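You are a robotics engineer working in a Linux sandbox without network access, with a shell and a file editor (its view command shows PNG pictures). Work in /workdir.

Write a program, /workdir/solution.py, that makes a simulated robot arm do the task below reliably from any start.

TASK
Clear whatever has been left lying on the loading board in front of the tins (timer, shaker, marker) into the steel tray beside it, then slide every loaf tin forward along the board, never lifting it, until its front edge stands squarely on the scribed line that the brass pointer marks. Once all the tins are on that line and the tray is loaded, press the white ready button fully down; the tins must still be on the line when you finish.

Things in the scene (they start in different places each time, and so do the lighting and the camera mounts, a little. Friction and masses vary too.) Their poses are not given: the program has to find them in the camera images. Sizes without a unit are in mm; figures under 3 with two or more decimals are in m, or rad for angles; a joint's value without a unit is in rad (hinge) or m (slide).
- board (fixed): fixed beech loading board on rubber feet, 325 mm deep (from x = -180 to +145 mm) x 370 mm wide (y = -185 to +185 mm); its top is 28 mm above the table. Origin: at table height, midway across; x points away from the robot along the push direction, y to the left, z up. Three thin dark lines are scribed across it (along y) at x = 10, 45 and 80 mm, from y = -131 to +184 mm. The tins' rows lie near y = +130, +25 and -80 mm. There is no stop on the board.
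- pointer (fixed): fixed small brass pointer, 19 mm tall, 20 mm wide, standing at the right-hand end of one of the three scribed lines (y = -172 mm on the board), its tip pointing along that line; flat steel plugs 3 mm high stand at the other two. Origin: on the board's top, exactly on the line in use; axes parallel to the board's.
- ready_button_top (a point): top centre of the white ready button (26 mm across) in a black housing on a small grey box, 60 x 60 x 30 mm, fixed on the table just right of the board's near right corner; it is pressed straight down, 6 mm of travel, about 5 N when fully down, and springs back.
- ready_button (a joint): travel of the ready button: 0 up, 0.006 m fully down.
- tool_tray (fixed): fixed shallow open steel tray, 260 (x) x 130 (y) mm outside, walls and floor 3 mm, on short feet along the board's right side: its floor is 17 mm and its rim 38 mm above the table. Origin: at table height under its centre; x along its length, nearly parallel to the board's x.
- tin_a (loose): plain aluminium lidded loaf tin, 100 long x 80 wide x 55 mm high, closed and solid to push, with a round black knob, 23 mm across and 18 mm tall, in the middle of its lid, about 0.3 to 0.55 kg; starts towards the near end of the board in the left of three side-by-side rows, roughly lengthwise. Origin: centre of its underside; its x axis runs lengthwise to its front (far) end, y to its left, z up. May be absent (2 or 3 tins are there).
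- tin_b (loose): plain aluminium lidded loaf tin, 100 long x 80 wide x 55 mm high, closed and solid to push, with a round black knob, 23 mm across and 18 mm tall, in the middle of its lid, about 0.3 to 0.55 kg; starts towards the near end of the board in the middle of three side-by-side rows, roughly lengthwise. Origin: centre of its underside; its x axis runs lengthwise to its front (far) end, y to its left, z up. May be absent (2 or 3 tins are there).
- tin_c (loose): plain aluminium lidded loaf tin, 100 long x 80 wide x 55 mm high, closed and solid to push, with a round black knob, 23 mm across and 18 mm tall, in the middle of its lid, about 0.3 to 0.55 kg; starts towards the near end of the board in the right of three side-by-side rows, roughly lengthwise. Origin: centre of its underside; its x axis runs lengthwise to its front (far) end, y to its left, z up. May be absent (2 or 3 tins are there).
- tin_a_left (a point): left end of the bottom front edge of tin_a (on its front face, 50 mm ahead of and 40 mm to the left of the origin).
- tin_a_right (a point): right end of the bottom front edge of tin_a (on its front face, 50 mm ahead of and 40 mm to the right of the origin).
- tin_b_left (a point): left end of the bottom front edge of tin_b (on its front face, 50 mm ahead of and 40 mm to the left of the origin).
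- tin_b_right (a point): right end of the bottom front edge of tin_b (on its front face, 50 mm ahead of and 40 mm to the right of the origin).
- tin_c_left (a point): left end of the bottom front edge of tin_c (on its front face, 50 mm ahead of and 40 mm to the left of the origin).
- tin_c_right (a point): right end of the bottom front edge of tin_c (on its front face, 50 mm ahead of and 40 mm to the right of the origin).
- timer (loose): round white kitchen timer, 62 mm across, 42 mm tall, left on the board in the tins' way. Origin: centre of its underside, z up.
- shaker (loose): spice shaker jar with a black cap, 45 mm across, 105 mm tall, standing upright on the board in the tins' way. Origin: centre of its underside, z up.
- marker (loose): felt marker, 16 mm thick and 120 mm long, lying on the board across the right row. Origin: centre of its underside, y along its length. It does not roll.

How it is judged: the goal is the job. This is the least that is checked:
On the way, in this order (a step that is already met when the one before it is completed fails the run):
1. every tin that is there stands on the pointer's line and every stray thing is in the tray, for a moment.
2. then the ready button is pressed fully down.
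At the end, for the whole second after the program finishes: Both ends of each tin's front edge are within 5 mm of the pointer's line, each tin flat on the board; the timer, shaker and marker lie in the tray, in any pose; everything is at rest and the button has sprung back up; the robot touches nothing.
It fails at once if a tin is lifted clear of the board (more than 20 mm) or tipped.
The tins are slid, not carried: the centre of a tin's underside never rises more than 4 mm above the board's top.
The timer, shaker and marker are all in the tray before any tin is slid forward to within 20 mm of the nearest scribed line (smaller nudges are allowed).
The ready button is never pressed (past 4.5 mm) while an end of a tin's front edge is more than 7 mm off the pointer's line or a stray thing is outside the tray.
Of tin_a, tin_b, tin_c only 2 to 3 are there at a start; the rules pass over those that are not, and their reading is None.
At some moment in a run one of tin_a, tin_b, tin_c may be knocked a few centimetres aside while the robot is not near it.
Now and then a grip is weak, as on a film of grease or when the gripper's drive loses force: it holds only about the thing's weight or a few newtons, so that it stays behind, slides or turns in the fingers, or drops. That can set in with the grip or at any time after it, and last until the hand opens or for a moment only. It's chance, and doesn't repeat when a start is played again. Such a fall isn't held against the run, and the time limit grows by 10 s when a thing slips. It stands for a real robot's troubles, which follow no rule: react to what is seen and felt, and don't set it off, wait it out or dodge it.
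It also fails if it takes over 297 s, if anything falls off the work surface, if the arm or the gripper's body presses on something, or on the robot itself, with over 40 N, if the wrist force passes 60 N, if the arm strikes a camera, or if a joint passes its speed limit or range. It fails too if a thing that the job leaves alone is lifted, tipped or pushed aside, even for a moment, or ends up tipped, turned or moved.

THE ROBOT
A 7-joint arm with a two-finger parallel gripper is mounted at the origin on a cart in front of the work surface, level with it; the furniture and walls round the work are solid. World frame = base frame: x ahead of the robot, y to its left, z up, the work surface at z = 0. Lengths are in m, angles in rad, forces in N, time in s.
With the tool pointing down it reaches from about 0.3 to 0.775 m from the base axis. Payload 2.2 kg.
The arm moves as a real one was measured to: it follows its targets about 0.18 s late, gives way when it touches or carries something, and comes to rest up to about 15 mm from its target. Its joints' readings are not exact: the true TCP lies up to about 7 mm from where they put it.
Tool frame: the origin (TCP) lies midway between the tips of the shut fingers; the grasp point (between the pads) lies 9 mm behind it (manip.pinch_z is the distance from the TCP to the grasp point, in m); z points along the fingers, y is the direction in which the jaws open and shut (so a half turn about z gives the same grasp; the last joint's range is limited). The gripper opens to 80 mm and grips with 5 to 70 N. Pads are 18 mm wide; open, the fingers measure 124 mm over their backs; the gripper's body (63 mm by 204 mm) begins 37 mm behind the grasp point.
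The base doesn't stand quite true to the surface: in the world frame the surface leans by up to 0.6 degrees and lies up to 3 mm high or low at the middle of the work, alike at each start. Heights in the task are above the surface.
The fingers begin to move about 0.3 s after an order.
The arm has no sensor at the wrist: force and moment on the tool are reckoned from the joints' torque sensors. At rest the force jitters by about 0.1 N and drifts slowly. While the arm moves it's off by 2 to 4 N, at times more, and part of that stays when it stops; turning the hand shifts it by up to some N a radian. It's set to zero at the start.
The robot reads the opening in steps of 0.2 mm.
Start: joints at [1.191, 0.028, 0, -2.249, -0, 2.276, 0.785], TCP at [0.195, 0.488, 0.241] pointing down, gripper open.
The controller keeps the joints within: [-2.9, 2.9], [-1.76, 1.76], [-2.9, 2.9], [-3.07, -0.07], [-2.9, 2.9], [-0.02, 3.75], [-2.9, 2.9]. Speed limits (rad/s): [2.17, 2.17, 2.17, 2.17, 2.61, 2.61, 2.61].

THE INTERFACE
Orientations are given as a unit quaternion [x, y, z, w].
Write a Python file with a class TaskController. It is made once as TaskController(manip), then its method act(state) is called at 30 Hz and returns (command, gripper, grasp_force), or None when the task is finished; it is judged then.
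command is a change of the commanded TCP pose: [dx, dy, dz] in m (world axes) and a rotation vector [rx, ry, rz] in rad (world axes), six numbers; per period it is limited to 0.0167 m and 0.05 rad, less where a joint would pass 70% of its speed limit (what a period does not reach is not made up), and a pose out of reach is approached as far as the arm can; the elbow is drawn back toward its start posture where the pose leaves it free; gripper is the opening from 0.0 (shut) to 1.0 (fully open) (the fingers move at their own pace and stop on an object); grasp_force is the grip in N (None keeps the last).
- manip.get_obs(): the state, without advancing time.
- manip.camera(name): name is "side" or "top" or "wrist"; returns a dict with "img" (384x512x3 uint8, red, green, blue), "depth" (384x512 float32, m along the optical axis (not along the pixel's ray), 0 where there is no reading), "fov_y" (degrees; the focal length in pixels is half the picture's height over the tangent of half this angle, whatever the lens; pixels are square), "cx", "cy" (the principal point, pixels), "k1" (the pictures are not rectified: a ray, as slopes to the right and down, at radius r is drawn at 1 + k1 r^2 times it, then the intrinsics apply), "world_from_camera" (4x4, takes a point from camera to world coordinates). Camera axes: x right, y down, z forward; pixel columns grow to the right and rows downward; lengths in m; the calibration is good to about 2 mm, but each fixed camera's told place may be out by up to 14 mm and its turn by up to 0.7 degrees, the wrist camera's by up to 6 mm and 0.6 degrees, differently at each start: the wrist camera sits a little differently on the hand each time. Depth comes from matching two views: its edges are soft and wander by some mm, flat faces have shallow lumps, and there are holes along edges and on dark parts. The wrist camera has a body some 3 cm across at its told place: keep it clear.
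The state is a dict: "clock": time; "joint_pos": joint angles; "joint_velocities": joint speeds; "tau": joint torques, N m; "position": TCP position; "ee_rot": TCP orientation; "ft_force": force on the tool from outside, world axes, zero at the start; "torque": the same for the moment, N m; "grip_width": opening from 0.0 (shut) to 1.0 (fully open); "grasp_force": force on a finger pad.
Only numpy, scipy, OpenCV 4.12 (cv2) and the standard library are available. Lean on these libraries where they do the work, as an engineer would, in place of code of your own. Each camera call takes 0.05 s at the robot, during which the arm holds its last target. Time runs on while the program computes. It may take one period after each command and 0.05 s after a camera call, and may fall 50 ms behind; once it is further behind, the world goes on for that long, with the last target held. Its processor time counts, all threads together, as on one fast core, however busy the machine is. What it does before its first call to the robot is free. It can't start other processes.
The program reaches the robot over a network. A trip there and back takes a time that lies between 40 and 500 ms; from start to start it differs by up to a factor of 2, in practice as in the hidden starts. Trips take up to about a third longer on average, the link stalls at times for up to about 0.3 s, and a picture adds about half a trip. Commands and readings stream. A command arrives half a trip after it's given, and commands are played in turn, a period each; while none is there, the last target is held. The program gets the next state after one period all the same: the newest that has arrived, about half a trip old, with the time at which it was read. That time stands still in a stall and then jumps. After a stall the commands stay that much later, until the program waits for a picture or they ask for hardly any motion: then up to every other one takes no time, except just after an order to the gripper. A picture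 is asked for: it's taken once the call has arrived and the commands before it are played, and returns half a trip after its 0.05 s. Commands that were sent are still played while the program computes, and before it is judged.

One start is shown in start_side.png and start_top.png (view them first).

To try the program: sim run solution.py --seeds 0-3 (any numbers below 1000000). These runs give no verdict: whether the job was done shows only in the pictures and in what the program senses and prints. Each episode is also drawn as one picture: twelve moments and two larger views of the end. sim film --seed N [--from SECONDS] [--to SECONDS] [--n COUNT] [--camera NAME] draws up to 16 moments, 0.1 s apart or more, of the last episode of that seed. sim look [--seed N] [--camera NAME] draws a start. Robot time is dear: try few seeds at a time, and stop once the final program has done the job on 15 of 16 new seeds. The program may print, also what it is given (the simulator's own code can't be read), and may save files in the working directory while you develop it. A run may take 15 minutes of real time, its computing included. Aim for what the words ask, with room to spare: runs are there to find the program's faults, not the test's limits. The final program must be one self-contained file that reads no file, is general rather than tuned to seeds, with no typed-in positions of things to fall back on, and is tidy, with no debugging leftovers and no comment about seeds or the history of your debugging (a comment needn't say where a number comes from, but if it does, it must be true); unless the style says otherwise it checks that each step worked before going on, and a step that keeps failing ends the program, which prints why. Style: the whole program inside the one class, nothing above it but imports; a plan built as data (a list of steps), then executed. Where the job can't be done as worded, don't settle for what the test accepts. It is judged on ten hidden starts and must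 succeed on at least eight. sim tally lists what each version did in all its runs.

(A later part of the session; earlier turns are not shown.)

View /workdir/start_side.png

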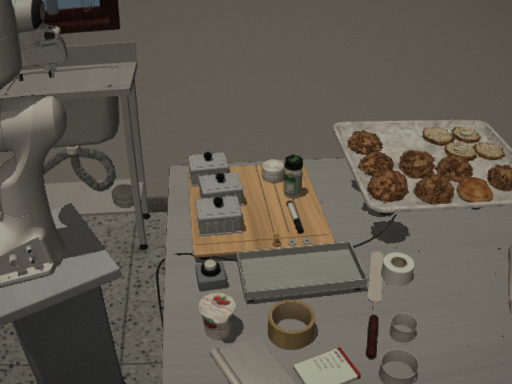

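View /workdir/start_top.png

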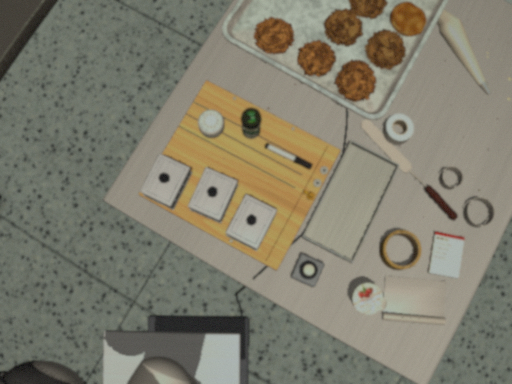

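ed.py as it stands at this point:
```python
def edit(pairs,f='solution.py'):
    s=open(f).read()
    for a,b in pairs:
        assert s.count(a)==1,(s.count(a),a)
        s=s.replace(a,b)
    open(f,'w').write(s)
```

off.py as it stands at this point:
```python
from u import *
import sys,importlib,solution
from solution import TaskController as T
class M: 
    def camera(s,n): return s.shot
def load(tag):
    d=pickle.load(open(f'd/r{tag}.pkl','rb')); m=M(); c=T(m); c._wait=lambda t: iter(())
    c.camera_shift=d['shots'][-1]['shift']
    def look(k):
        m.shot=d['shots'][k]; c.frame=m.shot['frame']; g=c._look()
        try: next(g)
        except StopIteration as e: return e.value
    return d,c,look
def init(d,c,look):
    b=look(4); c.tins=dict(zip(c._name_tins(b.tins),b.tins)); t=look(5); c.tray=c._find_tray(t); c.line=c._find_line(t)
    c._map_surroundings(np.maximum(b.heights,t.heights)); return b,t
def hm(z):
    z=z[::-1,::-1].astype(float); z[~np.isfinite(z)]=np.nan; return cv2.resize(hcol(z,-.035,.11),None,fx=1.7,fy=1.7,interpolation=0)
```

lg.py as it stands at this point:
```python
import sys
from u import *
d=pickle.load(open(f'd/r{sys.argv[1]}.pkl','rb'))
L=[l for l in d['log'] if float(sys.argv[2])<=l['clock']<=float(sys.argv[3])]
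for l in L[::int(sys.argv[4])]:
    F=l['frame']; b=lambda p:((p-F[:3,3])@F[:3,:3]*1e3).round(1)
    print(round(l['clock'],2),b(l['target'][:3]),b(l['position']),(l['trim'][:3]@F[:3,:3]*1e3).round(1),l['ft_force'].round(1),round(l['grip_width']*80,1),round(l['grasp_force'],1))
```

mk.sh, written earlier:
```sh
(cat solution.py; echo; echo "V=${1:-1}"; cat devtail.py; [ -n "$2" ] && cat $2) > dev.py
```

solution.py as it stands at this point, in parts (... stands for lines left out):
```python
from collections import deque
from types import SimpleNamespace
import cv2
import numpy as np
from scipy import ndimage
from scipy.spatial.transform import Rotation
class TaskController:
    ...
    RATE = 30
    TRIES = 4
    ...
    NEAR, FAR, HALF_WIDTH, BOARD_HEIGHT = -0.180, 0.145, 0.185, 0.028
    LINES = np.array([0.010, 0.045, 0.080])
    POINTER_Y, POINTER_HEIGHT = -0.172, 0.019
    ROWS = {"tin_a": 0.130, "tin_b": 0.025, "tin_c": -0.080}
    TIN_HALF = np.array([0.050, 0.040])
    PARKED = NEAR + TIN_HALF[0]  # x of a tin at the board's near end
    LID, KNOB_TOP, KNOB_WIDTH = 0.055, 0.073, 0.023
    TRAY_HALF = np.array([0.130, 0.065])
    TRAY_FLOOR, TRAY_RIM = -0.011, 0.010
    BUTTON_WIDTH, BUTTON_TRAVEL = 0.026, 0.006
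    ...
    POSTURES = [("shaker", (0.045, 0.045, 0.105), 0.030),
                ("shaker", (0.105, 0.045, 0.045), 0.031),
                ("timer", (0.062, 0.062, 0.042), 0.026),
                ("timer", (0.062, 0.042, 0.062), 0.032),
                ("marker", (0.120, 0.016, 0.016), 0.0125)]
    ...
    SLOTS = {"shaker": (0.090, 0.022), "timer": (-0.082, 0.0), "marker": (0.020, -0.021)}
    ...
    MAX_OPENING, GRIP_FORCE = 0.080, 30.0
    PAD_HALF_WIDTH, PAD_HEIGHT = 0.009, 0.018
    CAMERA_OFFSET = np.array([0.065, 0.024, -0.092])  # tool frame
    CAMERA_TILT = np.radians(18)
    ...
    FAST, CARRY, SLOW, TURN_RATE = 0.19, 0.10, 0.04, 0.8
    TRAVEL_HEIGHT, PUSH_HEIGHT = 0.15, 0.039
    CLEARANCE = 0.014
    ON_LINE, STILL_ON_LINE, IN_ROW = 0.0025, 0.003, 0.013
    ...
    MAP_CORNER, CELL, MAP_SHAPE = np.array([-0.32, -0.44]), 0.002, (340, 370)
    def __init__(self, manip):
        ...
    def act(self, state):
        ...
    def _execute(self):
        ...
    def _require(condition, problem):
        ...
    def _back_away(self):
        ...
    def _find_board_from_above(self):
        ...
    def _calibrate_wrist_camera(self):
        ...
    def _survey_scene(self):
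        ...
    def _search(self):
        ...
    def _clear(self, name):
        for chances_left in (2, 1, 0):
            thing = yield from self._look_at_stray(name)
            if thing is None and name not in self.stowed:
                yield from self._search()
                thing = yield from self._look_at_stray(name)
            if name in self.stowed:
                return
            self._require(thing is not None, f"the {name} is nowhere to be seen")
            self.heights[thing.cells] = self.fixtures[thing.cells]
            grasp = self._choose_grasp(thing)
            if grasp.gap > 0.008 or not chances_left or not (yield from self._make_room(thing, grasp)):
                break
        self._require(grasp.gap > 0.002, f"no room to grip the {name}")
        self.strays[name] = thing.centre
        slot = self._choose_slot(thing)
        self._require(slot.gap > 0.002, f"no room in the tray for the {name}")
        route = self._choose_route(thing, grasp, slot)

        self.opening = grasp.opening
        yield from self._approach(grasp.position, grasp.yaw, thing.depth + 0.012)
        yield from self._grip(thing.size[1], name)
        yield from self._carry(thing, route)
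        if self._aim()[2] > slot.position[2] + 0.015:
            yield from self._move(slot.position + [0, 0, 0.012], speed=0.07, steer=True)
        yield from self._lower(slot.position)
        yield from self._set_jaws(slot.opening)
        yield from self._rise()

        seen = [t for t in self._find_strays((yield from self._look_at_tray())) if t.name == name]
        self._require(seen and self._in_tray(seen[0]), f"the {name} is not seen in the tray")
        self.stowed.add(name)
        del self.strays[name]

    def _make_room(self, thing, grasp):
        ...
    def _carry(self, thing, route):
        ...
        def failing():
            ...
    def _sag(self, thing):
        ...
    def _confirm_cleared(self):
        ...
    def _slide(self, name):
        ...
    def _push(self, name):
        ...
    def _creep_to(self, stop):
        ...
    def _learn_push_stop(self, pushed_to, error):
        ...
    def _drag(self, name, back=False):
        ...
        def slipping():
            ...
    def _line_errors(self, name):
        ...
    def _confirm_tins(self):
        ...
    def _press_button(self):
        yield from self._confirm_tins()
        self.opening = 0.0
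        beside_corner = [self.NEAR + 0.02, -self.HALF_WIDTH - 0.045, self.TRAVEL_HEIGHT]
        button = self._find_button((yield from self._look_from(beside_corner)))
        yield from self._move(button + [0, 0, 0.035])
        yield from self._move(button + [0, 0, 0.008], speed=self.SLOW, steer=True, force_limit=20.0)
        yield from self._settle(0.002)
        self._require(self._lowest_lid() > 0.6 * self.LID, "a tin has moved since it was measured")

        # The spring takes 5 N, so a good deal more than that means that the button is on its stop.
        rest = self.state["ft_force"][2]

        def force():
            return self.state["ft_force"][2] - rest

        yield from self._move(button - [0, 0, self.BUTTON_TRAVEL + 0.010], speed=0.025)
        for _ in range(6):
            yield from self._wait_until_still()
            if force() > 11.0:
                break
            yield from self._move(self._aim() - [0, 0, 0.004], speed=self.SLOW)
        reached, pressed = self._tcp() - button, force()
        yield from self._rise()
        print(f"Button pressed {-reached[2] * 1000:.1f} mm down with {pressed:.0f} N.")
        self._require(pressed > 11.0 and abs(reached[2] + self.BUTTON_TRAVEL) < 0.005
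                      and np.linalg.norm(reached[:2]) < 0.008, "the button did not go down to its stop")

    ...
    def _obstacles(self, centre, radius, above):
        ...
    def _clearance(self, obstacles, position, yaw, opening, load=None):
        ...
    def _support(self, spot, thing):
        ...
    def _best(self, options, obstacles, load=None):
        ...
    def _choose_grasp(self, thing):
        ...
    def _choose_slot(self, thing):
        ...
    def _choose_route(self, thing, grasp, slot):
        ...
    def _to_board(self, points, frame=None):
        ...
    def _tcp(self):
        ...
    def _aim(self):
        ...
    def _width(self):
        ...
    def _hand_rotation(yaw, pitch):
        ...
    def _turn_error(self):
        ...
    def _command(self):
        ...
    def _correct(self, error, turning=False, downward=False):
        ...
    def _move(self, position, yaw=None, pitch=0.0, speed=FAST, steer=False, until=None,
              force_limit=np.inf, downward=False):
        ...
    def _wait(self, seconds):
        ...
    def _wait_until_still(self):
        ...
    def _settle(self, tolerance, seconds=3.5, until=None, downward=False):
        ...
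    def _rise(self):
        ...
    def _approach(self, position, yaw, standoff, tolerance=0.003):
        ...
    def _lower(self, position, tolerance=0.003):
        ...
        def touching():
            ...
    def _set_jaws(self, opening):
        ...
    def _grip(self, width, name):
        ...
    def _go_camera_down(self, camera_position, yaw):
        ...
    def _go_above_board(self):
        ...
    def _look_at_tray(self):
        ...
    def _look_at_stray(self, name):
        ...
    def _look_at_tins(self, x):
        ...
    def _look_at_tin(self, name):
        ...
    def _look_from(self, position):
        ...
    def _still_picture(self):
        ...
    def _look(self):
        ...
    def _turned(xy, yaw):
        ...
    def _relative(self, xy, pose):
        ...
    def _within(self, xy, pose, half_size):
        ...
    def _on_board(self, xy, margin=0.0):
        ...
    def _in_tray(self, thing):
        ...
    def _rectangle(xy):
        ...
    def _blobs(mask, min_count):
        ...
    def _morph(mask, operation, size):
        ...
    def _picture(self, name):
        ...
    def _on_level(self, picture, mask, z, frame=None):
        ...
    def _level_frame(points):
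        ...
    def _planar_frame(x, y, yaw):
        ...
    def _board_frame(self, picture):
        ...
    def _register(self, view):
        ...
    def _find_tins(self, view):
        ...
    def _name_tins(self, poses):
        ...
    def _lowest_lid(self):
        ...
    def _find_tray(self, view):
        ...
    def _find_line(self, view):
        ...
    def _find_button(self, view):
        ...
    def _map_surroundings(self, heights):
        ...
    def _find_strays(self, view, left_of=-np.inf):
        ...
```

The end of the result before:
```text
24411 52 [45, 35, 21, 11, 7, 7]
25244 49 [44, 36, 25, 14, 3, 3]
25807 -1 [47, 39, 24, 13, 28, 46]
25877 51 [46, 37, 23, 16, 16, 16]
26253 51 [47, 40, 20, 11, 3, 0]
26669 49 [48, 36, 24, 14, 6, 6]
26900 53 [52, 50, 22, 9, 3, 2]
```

```bash
cd /workdir; python3 - <<'E'
from ed import edit
edit([("0.6 * self.LID","0.7 * self.LID"),("""        self.stowed.add(name)
        del self.strays[name]
""","""        self.stowed.add(name)
"""),("""        yield from self._set_jaws(slot.opening)
""","""        yield from self._set_jaws(slot.opening)
        del self.strays[name]
""")])
E
sh mk.sh 1 injC.py; sim run dev.py --seeds 8 | grep -v -e ' sag ' -e strays -e ' look '; sh mk.sh 1;  sim run dev.py --seeds 9-10 | grep -v -e ' sag ' -e strays -e ' look '
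```

```text
seed 8: ran (201.9 s, 0.88 s of it while the program computed)
  peaks (forces smoothed over 0.04 s; joint_speed as a share of its limit): {'wrist_N': 17.58, 'joint_speed': 0.59}
  printed:
      1.4 shift(tool) [2.3 3.  0.3]
    Line at 45 mm; tin_a, tin_b, tin_c, shaker, timer, marker found.
      11.7 grasp [86. 27. 76.] 0 77 gap 33
      11.7 slot [ 147. -238.   65.] 1 73 gap 15
      11.7 route [[86.0, 27.0, 99.0], [0.0, 27.0, 99.0], [0.0, -238.0, 99.0], [147.0, -238.0, 99.0]] 0.2
      13.6 settle 0.4 [-0.7  1.5  2.3]
      16.3 settle 1.0 [0.6 0.  2.9]
      25.8 settle 1.1 [-2.3  0.6 -1.3]
      27.1 settle 0.4 [-0.8  0.3  1.2]
      32.8 grasp [ 87. 124.  17.] 0 80 gap 44
      32.8 slot [ -24. -264.    6.] 1 74 gap 13
      32.8 route [[87.0, 124.0, 50.0], [-24.0, -264.0, 50.0]] 0.3
      35.3 settle 0.4 [0.9 0.5 0.2]
      37.3 settle 0.4 [-0.2  0.3  1.6]
      44.1 settle 0.4 [-0.4  1.3  0.6]
      46.6 settle 1.5 [-2.1  1.   1.7]
      51.8 grasp [ 73. -75.   2.] 89 48 gap 33
      51.8 slot [  79. -283.   -6.] 1 28 gap 8
      51.8 route [[73.0, -75.0, 48.0], [0.0, -75.0, 48.0], [0.0, -283.0, 48.0], [79.0, -283.0, 48.0]] 0.45
      56.4 settle 0.3 [-0.2 -0.8  2.2]
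      57.9 settle 0.4 [-0.8  0.1  2.2]
      66.1 settle 0.6 [-2.1  0.6 -2.1]
      67.6 settle 0.4 [ 0.4 -0.3  1.1]
      78.7 settle 0.4 [ 1.8  0.8 -1.5]
      80.9 settle 0.4 [0.5 0.4 1.3]
      88.9 after push err -9.8 contact offset 112.4
      91.5 settle 0.4 [-2.2 -2.1 -0. ]
      93.7 settle 0.5 [0.3 0.6 1.8]
      99.9 after push err -0.1 contact offset 112.4
      101.1 DRAG tin_c [-137.5  -45.3   -9.4]
      104.4 settle 0.4 [ 0.3  1.  -0.4]
      105.9 settle 0.4 [-0.7  0.6  1.3]
      109.9 settle 1.4 [-2.3  1.9 -0.6]
      109.9 lid above board while dragging 55.0
      115.8 settle 0.4 [-0.6  0.4 -0.9]
      118.0 settle 0.4 [-2.8 -0.2  1.3]
      125.9 after push err -1.2 contact offset 111.9
      129.8 settle 0.4 [-2.   0.1 -0.3]
      132.7 settle 1.1 [-3.7  0.1  1.5]
      141.4 after push err -0.8 contact offset 111.9
    Front edges from the line, mm: {'tin_a': [0.5, -1.0], 'tin_b': [-0.1, -1.4], 'tin_c': [-0.4, -1.2]}
      142.4 INJECT shift tin_c
      145.8 settle 0.4 [ 1.5 -0.5 -1.1]
      147.4 settle 0.5 [-0.2  0.1  1.4]
      151.6 lid above board while dragging 54.9
      158.1 settle 1.4 [-0.4  0.6  1.8]
      158.1 lowest lid -1.6
    158 s: press the ready button, try 1: a tin has moved since it was measured
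    163 s: tin_c is off the line
      163.7 DRAG tin_c [ 42.7 -85.   19.9]
      167.2 settle 0.4 [ 0.2  0.4 -0.6]
      168.7 settle 0.5 [-0.3 -0.8  1.8]
      173.8 settle 1.6 [ 2.6  0.8 -1.7]
      173.8 lid above board while dragging 55.0
      180.0 settle 0.4 [-1.9 -0.2 -0.5]
      182.8 settle 1.0 [-3.5 -0.1  1.8]
      188.5 after push err -0.3 contact offset 111.7
    Front edges from the line, mm: {'tin_a': [0.2, -0.7], 'tin_b': [-0.5, -1.3], 'tin_c': [-0.0, -0.9]}
      194.6 settle 1.4 [-0.   1.   1.7]
      194.6 lowest lid 49.7
    Button pressed 6.5 mm down with 16 N.
    Front edges from the line, mm: {'tin_a': [0.2, -0.9], 'tin_b': [-0.3, -1.4], 'tin_c': [0.2, -0.8]}
    Finished after 200 s.
    dump 23849
seed 8 drawn, picture: /workdir/pics/film_18_8.png
1 run
seed 9: ran (153.56 s, 2.0 s of it while the program computed)
  peaks (forces smoothed over 0.04 s; joint_speed as a share of its limit): {'wrist_N': 14.39, 'joint_speed': 0.59}
  printed:
      1.5 shift(tool) [ 1.1 -1.8  0.8]
    Line at 10 mm; tin_b, tin_c, shaker, timer, marker found.
      12.6 grasp [100. 113.  76.] 0 77 gap 27
      12.6 slot [ 123. -244.   65.] -1 73 gap 15
      12.6 route [[100.0, 113.0, 109.0], [0.0, 113.0, 109.0], [0.0, -244.0, 109.0], [123.0, -244.0, 109.0]] 0.47
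      15.2 settle 0.9 [-2.5 -1.5  0.9]
      17.3 settle 0.4 [0.4 1.  1.5]
      27.9 settle 1.0 [-0.3 -0.5 -2.8]
      29.3 settle 0.4 [-1.  -0.   2.2]
      34.6 grasp [81. 25. 17.] -30 80 gap 12
      34.6 slot [ -20. -263.    6.] -1 74 gap 13
      34.6 route [[81.0, 25.0, 50.0], [-20.0, -263.0, 50.0]] 0.32
      37.7 settle 0.4 [1.8 2.4 1.2]
      39.7 settle 0.4 [-0.8 -0.8  2.5]
      46.6 settle 1.4 [0.7 2.8 0.6]
      49.2 settle 1.6 [-0.6 -0.6  2.8]
      54.3 grasp [ 64. -83.   2.] 93 80 gap 5
      60.8 settle 0.4 [-1.3 -0.3  3.9]
      62.3 settle 0.4 [-0.   0.2  2.4]
      64.9 settle 1.9 [ 1.3  2.6 -0.1]
      70.8 grasp [ 53. -83.   2.] 94 80 gap 16
      70.8 slot [  51. -314.   18.] -1 28 gap 5
      70.8 route [[53.0, -83.0, 48.0], [-20.0, -83.0, 48.0], [-20.0, -314.0, 48.0], [51.0, -314.0, 48.0]] 0.44
      78.5 settle 1.9 [-2.7 -1.  -0.3]
      80.0 settle 0.4 [ 0.2  0.2 -1.2]
      88.8 settle 0.4 [-0.8  2.4  0.1]
      90.0 settle 0.4 [-1.3  0.2  0.3]
      102.0 settle 1.4 [ 3.8  1.  -3.2]
      105.0 settle 1.2 [-3.2 -1.   1.3]
      112.0 after push err -7.9 contact offset 114.4
      115.5 settle 1.4 [ 3.5  1.8 -3.7]
      118.4 settle 1.2 [-3.4 -0.8  1.5]
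      123.7 after push err -0.2 contact offset 114.3
      127.7 settle 0.4 [3.8 1.1 3.5]
      131.2 settle 1.7 [-3.9 -0.5  0.5]
      140.0 after push err -0.3 contact offset 114.7
    Front edges from the line, mm: {'tin_b': [0.5, -0.4], 'tin_c': [0.3, -0.6]}
      146.5 settle 1.4 [0.7 0.5 1.6]
      146.5 lowest lid 49.7
    Button pressed 6.6 mm down with 12 N.
    Front edges from the line, mm: {'tin_b': [0.1, -0.8], 'tin_c': [-0.2, -0.3]}
    Finished after 152 s.
    dump 24249
seed 10: ran (151.51 s, 0.88 s of it while the program computed)
  peaks (forces smoothed over 0.04 s; joint_speed as a share of its limit): {'wrist_N': 16.14, 'joint_speed': 0.63}
  printed:
      1.4 shift(tool) [ 4.5  4.1 -3.3]
    Line at 45 mm; tin_a, tin_c, shaker, timer, marker found.
      12.8 grasp [ 67. 119.  76.] 0 77 gap 28
      12.8 slot [ 134. -237.   65.] 1 73 gap 15
      12.8 route [[67.0, 119.0, 99.0], [0.0, 119.0, 99.0], [0.0, -237.0, 99.0], [134.0, -237.0, 99.0]] 0.28
      15.0 settle 0.4 [-2.6 -0.1  2.3]
      17.2 settle 0.5 [-0.3 -0.3  2.6]
      27.6 settle 1.2 [-2.4  0.9 -1.5]
      28.9 settle 0.5 [-0.8  0.2  2.5]
      34.2 grasp [66. 13. 17.] -30 80 gap 21
      34.2 slot [ -38. -262.    6.] 1 74 gap 13
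      34.2 route [[66.0, 13.0, 40.0], [-20.0, 13.0, 40.0], [-20.0, -262.0, 40.0], [-38.0, -262.0, 40.0]] 0.4
      37.4 settle 0.5 [0.3 0.3 1.6]
      40.0 settle 1.1 [-0.5  0.8  2.7]
      48.4 settle 1.0 [ 3.  -0.2 -0.2]
      51.1 settle 1.8 [-2.8 -0.1  0.4]
      56.5 grasp [ 55. -75.   2.] 79 80 gap 16
      56.5 slot [  65. -281.   -6.] 1 28 gap 9
      56.5 route [[55.0, -75.0, 62.0], [20.0, -75.0, 62.0], [20.0, -281.0, 62.0], [65.0, -281.0, 62.0]] 0.54
      61.1 settle 0.4 [-1.1 -0.8  3.1]
      63.7 settle 1.6 [-2.6 -0.4  1. ]
      72.8 settle 1.1 [-2.   0.5  2. ]
      74.6 settle 0.4 [ 0.9 -0.4  0.9]
      83.3 DRAG tin_a [-77.5 146.8   1.9]
      88.7 settle 2.3 [ 2.4  1.7 -5.7]
      91.7 settle 1.9 [-3.7 -2.3 -0. ]
      96.6 settle 2.9 [ 1.8 -2.8 -0.3]
      102.5 settle 0.4 [ 1.6  0.9 -4. ]
      104.6 settle 0.4 [0.4 0.8 0.5]
      111.6 after push err -9.5 contact offset 112.7
      114.2 settle 0.4 [-2.  -2.2 -2.9]
      116.5 settle 0.5 [-0.7  1.2  1.1]
      122.7 after push err -0.1 contact offset 112.6
      126.9 settle 0.5 [ 0.7  2.3 -0.3]
      129.1 settle 0.4 [-3.1 -0.7  1.2]
      137.7 after push err 0.1 contact offset 113.5
    Front edges from the line, mm: {'tin_a': [0.1, -0.8], 'tin_c': [0.3, 0.4]}
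      144.4 settle 1.6 [-0.8  0.8  1.6]
      144.4 lowest lid 49.1
    Button pressed 6.5 mm down with 15 N.
    Front edges from the line, mm: {'tin_a': [0.5, -0.7], 'tin_c': [-0.7, 0.5]}
    Finished after 150 s.
    dump 25308
seed 9 drawn, picture: /workdir/pics/film_20_9.png
seed 10 drawn, picture: /workdir/pics/film_20_10.png
2 run
```

```bash
cd /workdir; python3 - <<'E'
from off import *
ims=[]
for tag in (24249,25308):
    d,c,look=load(tag); b,t=init(d,c,look); print(tag,c.tray, 'rim x',[c.cells[...,0][(c.fixtures>.07)&(abs(c.cells[...,1]-y)<.03)].min().round(3) for y in (.1,0,-.08,-.18)])
    ims.append(hm(d['heights']))
    k=[i for i,s in enumerate(d['shots']) if 'reg' in s and 75<s['t']<96][0]; im=np.zeros_like(ims[0]); im[:384,:512]=d['shots'][k]['img'][...,::-1]; ims.append(im)
cv2.imwrite('m.png',np.vstack([np.hstack(ims[:2]),np.hstack(ims[2:])]))
E
python3 lg.py 25308 86 97 9; python3 lg.py 24249 57 68 12
```

View /workdir/m.png

View /workdir/pics/film_20_9.png

```text
24249 [ 0.06228882 -0.2648266  -0.0178553 ] rim x [np.float64(0.181), np.float64(0.179), np.float64(0.173), np.float64(0.171)]
25308 [ 0.04410092 -0.26074257  0.02127343] rim x [np.float64(0.169), np.float64(0.173), np.float64(0.177), np.float64(0.181)]
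86.02 [-77.  149.  114.5] [-76.6 147.5 124.5] [ 4.9  1.1 -3. ] [ 2.6  1.3 -0.1] 50.0 0.0
86.32 [-77.  149.   87.5] [-74.8 148.8 122.8] [ 4.2  1.5 -2.7] [3.6 2.1 2.9] 50.0 0.0
86.62 [-77. 149.  85.] [-73.7 150.8  95.6] [ 3.8  1.4 -2.8] [1.7 1.  1.2] 50.0 0.0
86.93 [-77. 149.  85.] [-73.7 150.6  81.9] [ 3.5  1.3 -2.8] [1.8 3.1 1.9] 50.0 0.0
87.22 [-77. 149.  85.] [-73.3 150.4  81.6] [ 1.8  0.6 -2.8] [3.  1.7 2.4] 50.0 0.0
87.52 [-77. 149.  85.] [-72.8 150.1  81.3] [ 0.   0.1 -2.7] [3.5 1.4 3.2] 50.0 0.0
87.78 [-77. 149.  85.] [-72.8 150.2  81.2] [-1.9 -0.4 -2.7] [2.6 0.3 1.9] 50.0 0.0
88.12 [-77. 149.  85.] [-73.1 150.8  81.1] [-3.8 -1.1 -2.7] [2.9 0.5 1.5] 50.0 0.0
88.43 [-77. 149.  85.] [-73.8 151.   80.4] [-5.1 -1.7 -2.7] [3.8 0.5 1.7] 50.0 0.0
88.73 [-77.  149.   84.9] [-74.7 150.7  79.3] [-6.3 -2.5 -2.4] [ 2.6 -0.7  1.8] 50.0 0.0
89.03 [-77.  149.   79.2] [-75.5 150.3  78.2] [-7.2 -3.2 -0.4] [2.8 0.3 0.6] 50.0 0.0
89.3 [-77.  149.   68.2] [-76.4 149.7  77.9] [-7.6 -3.6 -0.4] [2.6 2.2 0.7] 50.0 0.0
89.62 [-77. 149.  60.] [-79.2 147.6  73.5] [-7.3 -3.4 -0.3] [0.9 0.6 0.2] 50.0 0.0
89.92 [-77. 149.  59.] [-81.2 146.3  66.1] [-6.7 -3.  -0.3] [ 3.2  2.9 -0. ] 50.0 0.0
90.21 [-77. 149.  59.] [-81.6 146.1  61. ] [-6.4 -2.9 -0.4] [ 1.9  2.3 -0.6] 50.0 0.0
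90.53 [-77. 149.  59.] [-81.5 146.1  60.9] [-4.4 -1.6 -1.3] [ 2.3  2.6 -0.2] 50.0 0.0
90.83 [-77. 149.  59.] [-81.6 146.1  60.9] [-2.4 -0.3 -2.1] [ 2.1  2.8 -0.3] 50.0 0.0
91.13 [-77. 149.  59.] [-81.7 146.1  60.3] [-0.3  1.  -2.9] [ 2.3  2.3 -0.3] 50.0 0.0
91.43 [-77. 149.  59.] [-81.9 146.   59.3] [ 1.8  2.4 -3.2] [3.2 1.3 0.1] 50.0 0.0
91.71 [-77. 149.  59.] [-80.8 146.7  59. ] [ 3.6  3.5 -3.2] [1.5 1.7 0.2] 50.0 0.0
92.03 [-77. 149.  59.] [-78.2 148.3  58.7] [ 3.6  3.5 -3.2] [2.2 1.5 0.4] 50.0 0.0
92.32 [-77. 149.  59.] [-77.3 148.8  58.3] [ 3.6  3.5 -3.2] [ 1.7  0.6 -0.5] 46.6 0.0
92.62 [-77. 149.  59.] [-77.2 149.3  58.4] [ 3.6  3.5 -3.2] [ 1.5  1.1 -0.3] 22.1 30.0
92.93 [-77.1 145.6  58.9] [-77.2 149.3  58.4] [ 3.6  3.4 -7.2] [1.4 1.2 0.3] 22.1 30.0
93.23 [-77.2 134.9  58.5] [-77.2 149.2  58.3] [ 3.7  3.3 -7.2] [1.3 2.8 1.9] 22.1 30.0
93.53 [-77.2 132.5  58.4] [-75.1 145.8  58.2] [ 3.4  3.3 -7.2] [3.  3.4 4. ] 22.1 30.0
93.84 [-77.2 132.5  58.4] [-72.8 142.2  58.2] [ 3.   3.3 -7.2] [2.8 4.4 4.1] 22.1 30.0
94.13 [-77.2 132.5  58.4] [-72.8 142.2  58.2] [ 2.7  2.4 -7.2] [2.7 4.2 4.1] 22.1 30.0
94.44 [-77.2 132.5  58.4] [-72.8 142.2  58.2] [ 1.  -1.7 -7.2] [2.8 4.6 4.1] 22.1 30.0
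94.72 [-77.2 132.5  58.4] [-72.  140.8  58.2] [-0.6 -5.1 -7.2] [3.4 4.6 5.1] 22.1 30.0
95.03 [-77.2 132.5  58.4] [-71.2 139.4  58.1] [-2.8 -8.2 -7.2] [3.7 5.5 5.6] 22.1 30.0
95.32 [-77.2 132.5  58.4] [-70.9 138.   58.1] [ -5.4 -10.9  -7.2] [4.8 5.4 5.5] 22.1 30.0
95.62 [-77.2 132.5  58.4] [-71.2 135.3  58.1] [ -8.2 -12.6  -7.2] [6.  4.9 5.1] 22.1 30.0
95.92 [-77.2 132.5  58.4] [-72.4 132.8  58.1] [-10.6 -13.2  -7.2] [6.2 3.9 4.6] 22.1 30.0
96.21 [-77.2 132.5  58.4] [-73.9 130.9  58.1] [-12.4 -12.8  -7.1] [5.7 3.  5.3] 22.1 30.0
96.53 [-77.2 132.5  58.4] [-75.3 129.8  58.1] [-13.5 -11.7  -7.1] [5.5 2.6 4.8] 22.1 30.0
96.83 [-77.2 132.5  58.4] [-75.9 129.4  58.1] [-13.6 -11.6  -3.1] [5.3 2.5 3.8] 22.1 30.0
57.02 [103.9 -79.4 136.3] [ 97.2 -73.9 140.7] [0. 0. 0.] [-1.7 -0.6 -2.2] 30.1 0.0
57.41 [108.  -79.9 133.8] [101.5 -74.3 137.9] [0. 0. 0.] [-1.6  0.2 -2. ] 30.1 0.0
57.82 [111.2 -80.3 131.8] [105.5 -74.8 135.3] [0. 0. 0.] [-2.8  2.7 -0.6] 30.1 0.0
58.21 [113.4 -80.5 130.5] [107.7 -75.  134.1] [0. 0. 0.] [-2.1  4.2 -1.2] 30.1 0.0
58.62 [114.2 -80.6 130. ] [110.3 -75.4 132.3] [0. 0. 0.] [-2.8  4.  -0.6] 30.1 0.0
58.98 [114.2 -80.6 129.5] [111.8 -76.  131.6] [ 1.5 -0.1 -0.4] [-3.5  2.5 -3.5] 30.1 0.0
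59.41 [114.2 -80.6 106.8] [113.6 -79.5 130.5] [ 1.3 -1.1 -0.4] [-2.9  4.5 -1.6] 30.1 0.0
59.82 [114.2 -80.6  65.2] [111.9 -80.6 122.8] [ 1.8 -1.6 -0.5] [-2.4  2.9 -1.2] 30.1 0.0
60.21 [114.2 -80.6  33.4] [109.9 -81.3  87.7] [ 4.1 -1.4 -0.9] [-2.6  2.8 -0.8] 30.1 0.0
60.58 [114.2 -80.6  28.8] [111.  -81.3  48.7] [ 5.4 -1.1 -1.2] [-2.7  5.4 -0.9] 30.1 0.0
61.01 [114.2 -80.6  27.2] [114.4 -80.7  29.1] [ 5.5 -1.1 -1.2] [-3.   3.2 -0.5] 30.1 0.0
61.41 [114.2 -80.6  14. ] [115.9 -80.4  29.9] [ 4.8 -1.2 -1.2] [-3.   2.5 -2.3] 30.1 0.0
61.82 [114.2 -80.6   4.4] [115.9 -80.4  23.7] [ 3.8 -1.2 -1.2] [-0.8  4.3 -1.6] 30.1 0.0
62.22 [114.2 -80.6   4.3] [114.4 -80.5   8.5] [ 3.7 -1.2 -1.2] [-1.7  3.5 -2.7] 30.1 0.0
62.61 [101.7 -81.2   4.3] [114.2 -80.4   5.5] [ 3.7 -1.3 -1.3] [-2.   3.6 -2. ] 30.1 0.0
63.01 [ 85.  -82.    4.3] [114.6 -80.4   5.6] [ 3.6 -1.4 -1.5] [-2.8  3.5 -2.7] 30.1 0.0
63.42 [ 85.  -82.    4.3] [107.1 -80.1  -0. ] [ 3.6 -1.4 -1.5] [-3.3  2.1 -2.5] 30.1 0.1
63.82 [ 85.  -82.    4.3] [ 99.3 -80.7   0.1] [-1.9 -0.3  0.9] [-2.1  0.9 -0.8] 30.1 0.2
64.21 [ 85.  -82.    4.3] [ 96.3 -80.3   0.2] [-7.6  0.1  3.4] [-3.4  2.  -1.6] 30.1 0.0
64.6 [ 85.  -82.    4.3] [ 90.4 -79.3   2.3] [-12.   -1.1   5.3] [-0.4  2.  -0.9] 30.1 0.0
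65.02 [ 90.  -81.7   4.3] [ 85.  -79.7   4.8] [-13.4  -2.2   5.7] [-1.1  2.8 -1.4] 30.1 0.0
65.4 [ 97.  -81.4  14.5] [ 81.8 -81.3   6. ] [-12.5  -2.6   5.2] [-0.6  3.2 -2.1] 30.1 0.0
65.8 [ 97.  -81.4  67.2] [ 83.4 -81.9   7.5] [-10.8  -2.7   3.8] [-2.5  2.3 -3.8] 30.1 0.0
66.22 [ 97.  -81.4 119.8] [ 90.6 -82.3  37.7] [-9.2 -2.6  2. ] [-3.   2.4 -2.1] 30.1 0.0
66.62 [ 96.9 -81.4 130.1] [ 93.3 -82.6  98.8] [-7.6 -2.2  1.9] [-1.7  3.2 -3.8] 30.1 0.0
66.99 [ 95.6 -81.5 131. ] [ 91.9 -82.4 129.2] [-7.2 -2.1  1.8] [-3.4  3.8 -1.8] 30.1 0.0
67.42 [ 93.  -81.6 132.7] [ 91.5 -83.8 129.5] [-6.6 -1.9  1.6] [-0.6  4.3 -1.4] 30.1 0.0
67.81 [ 89.4 -81.8 135.2] [ 91.5 -83.6 129.4] [-5.6 -1.6  1.4] [-0.2  4.4 -0.6] 30.1 0.0
```

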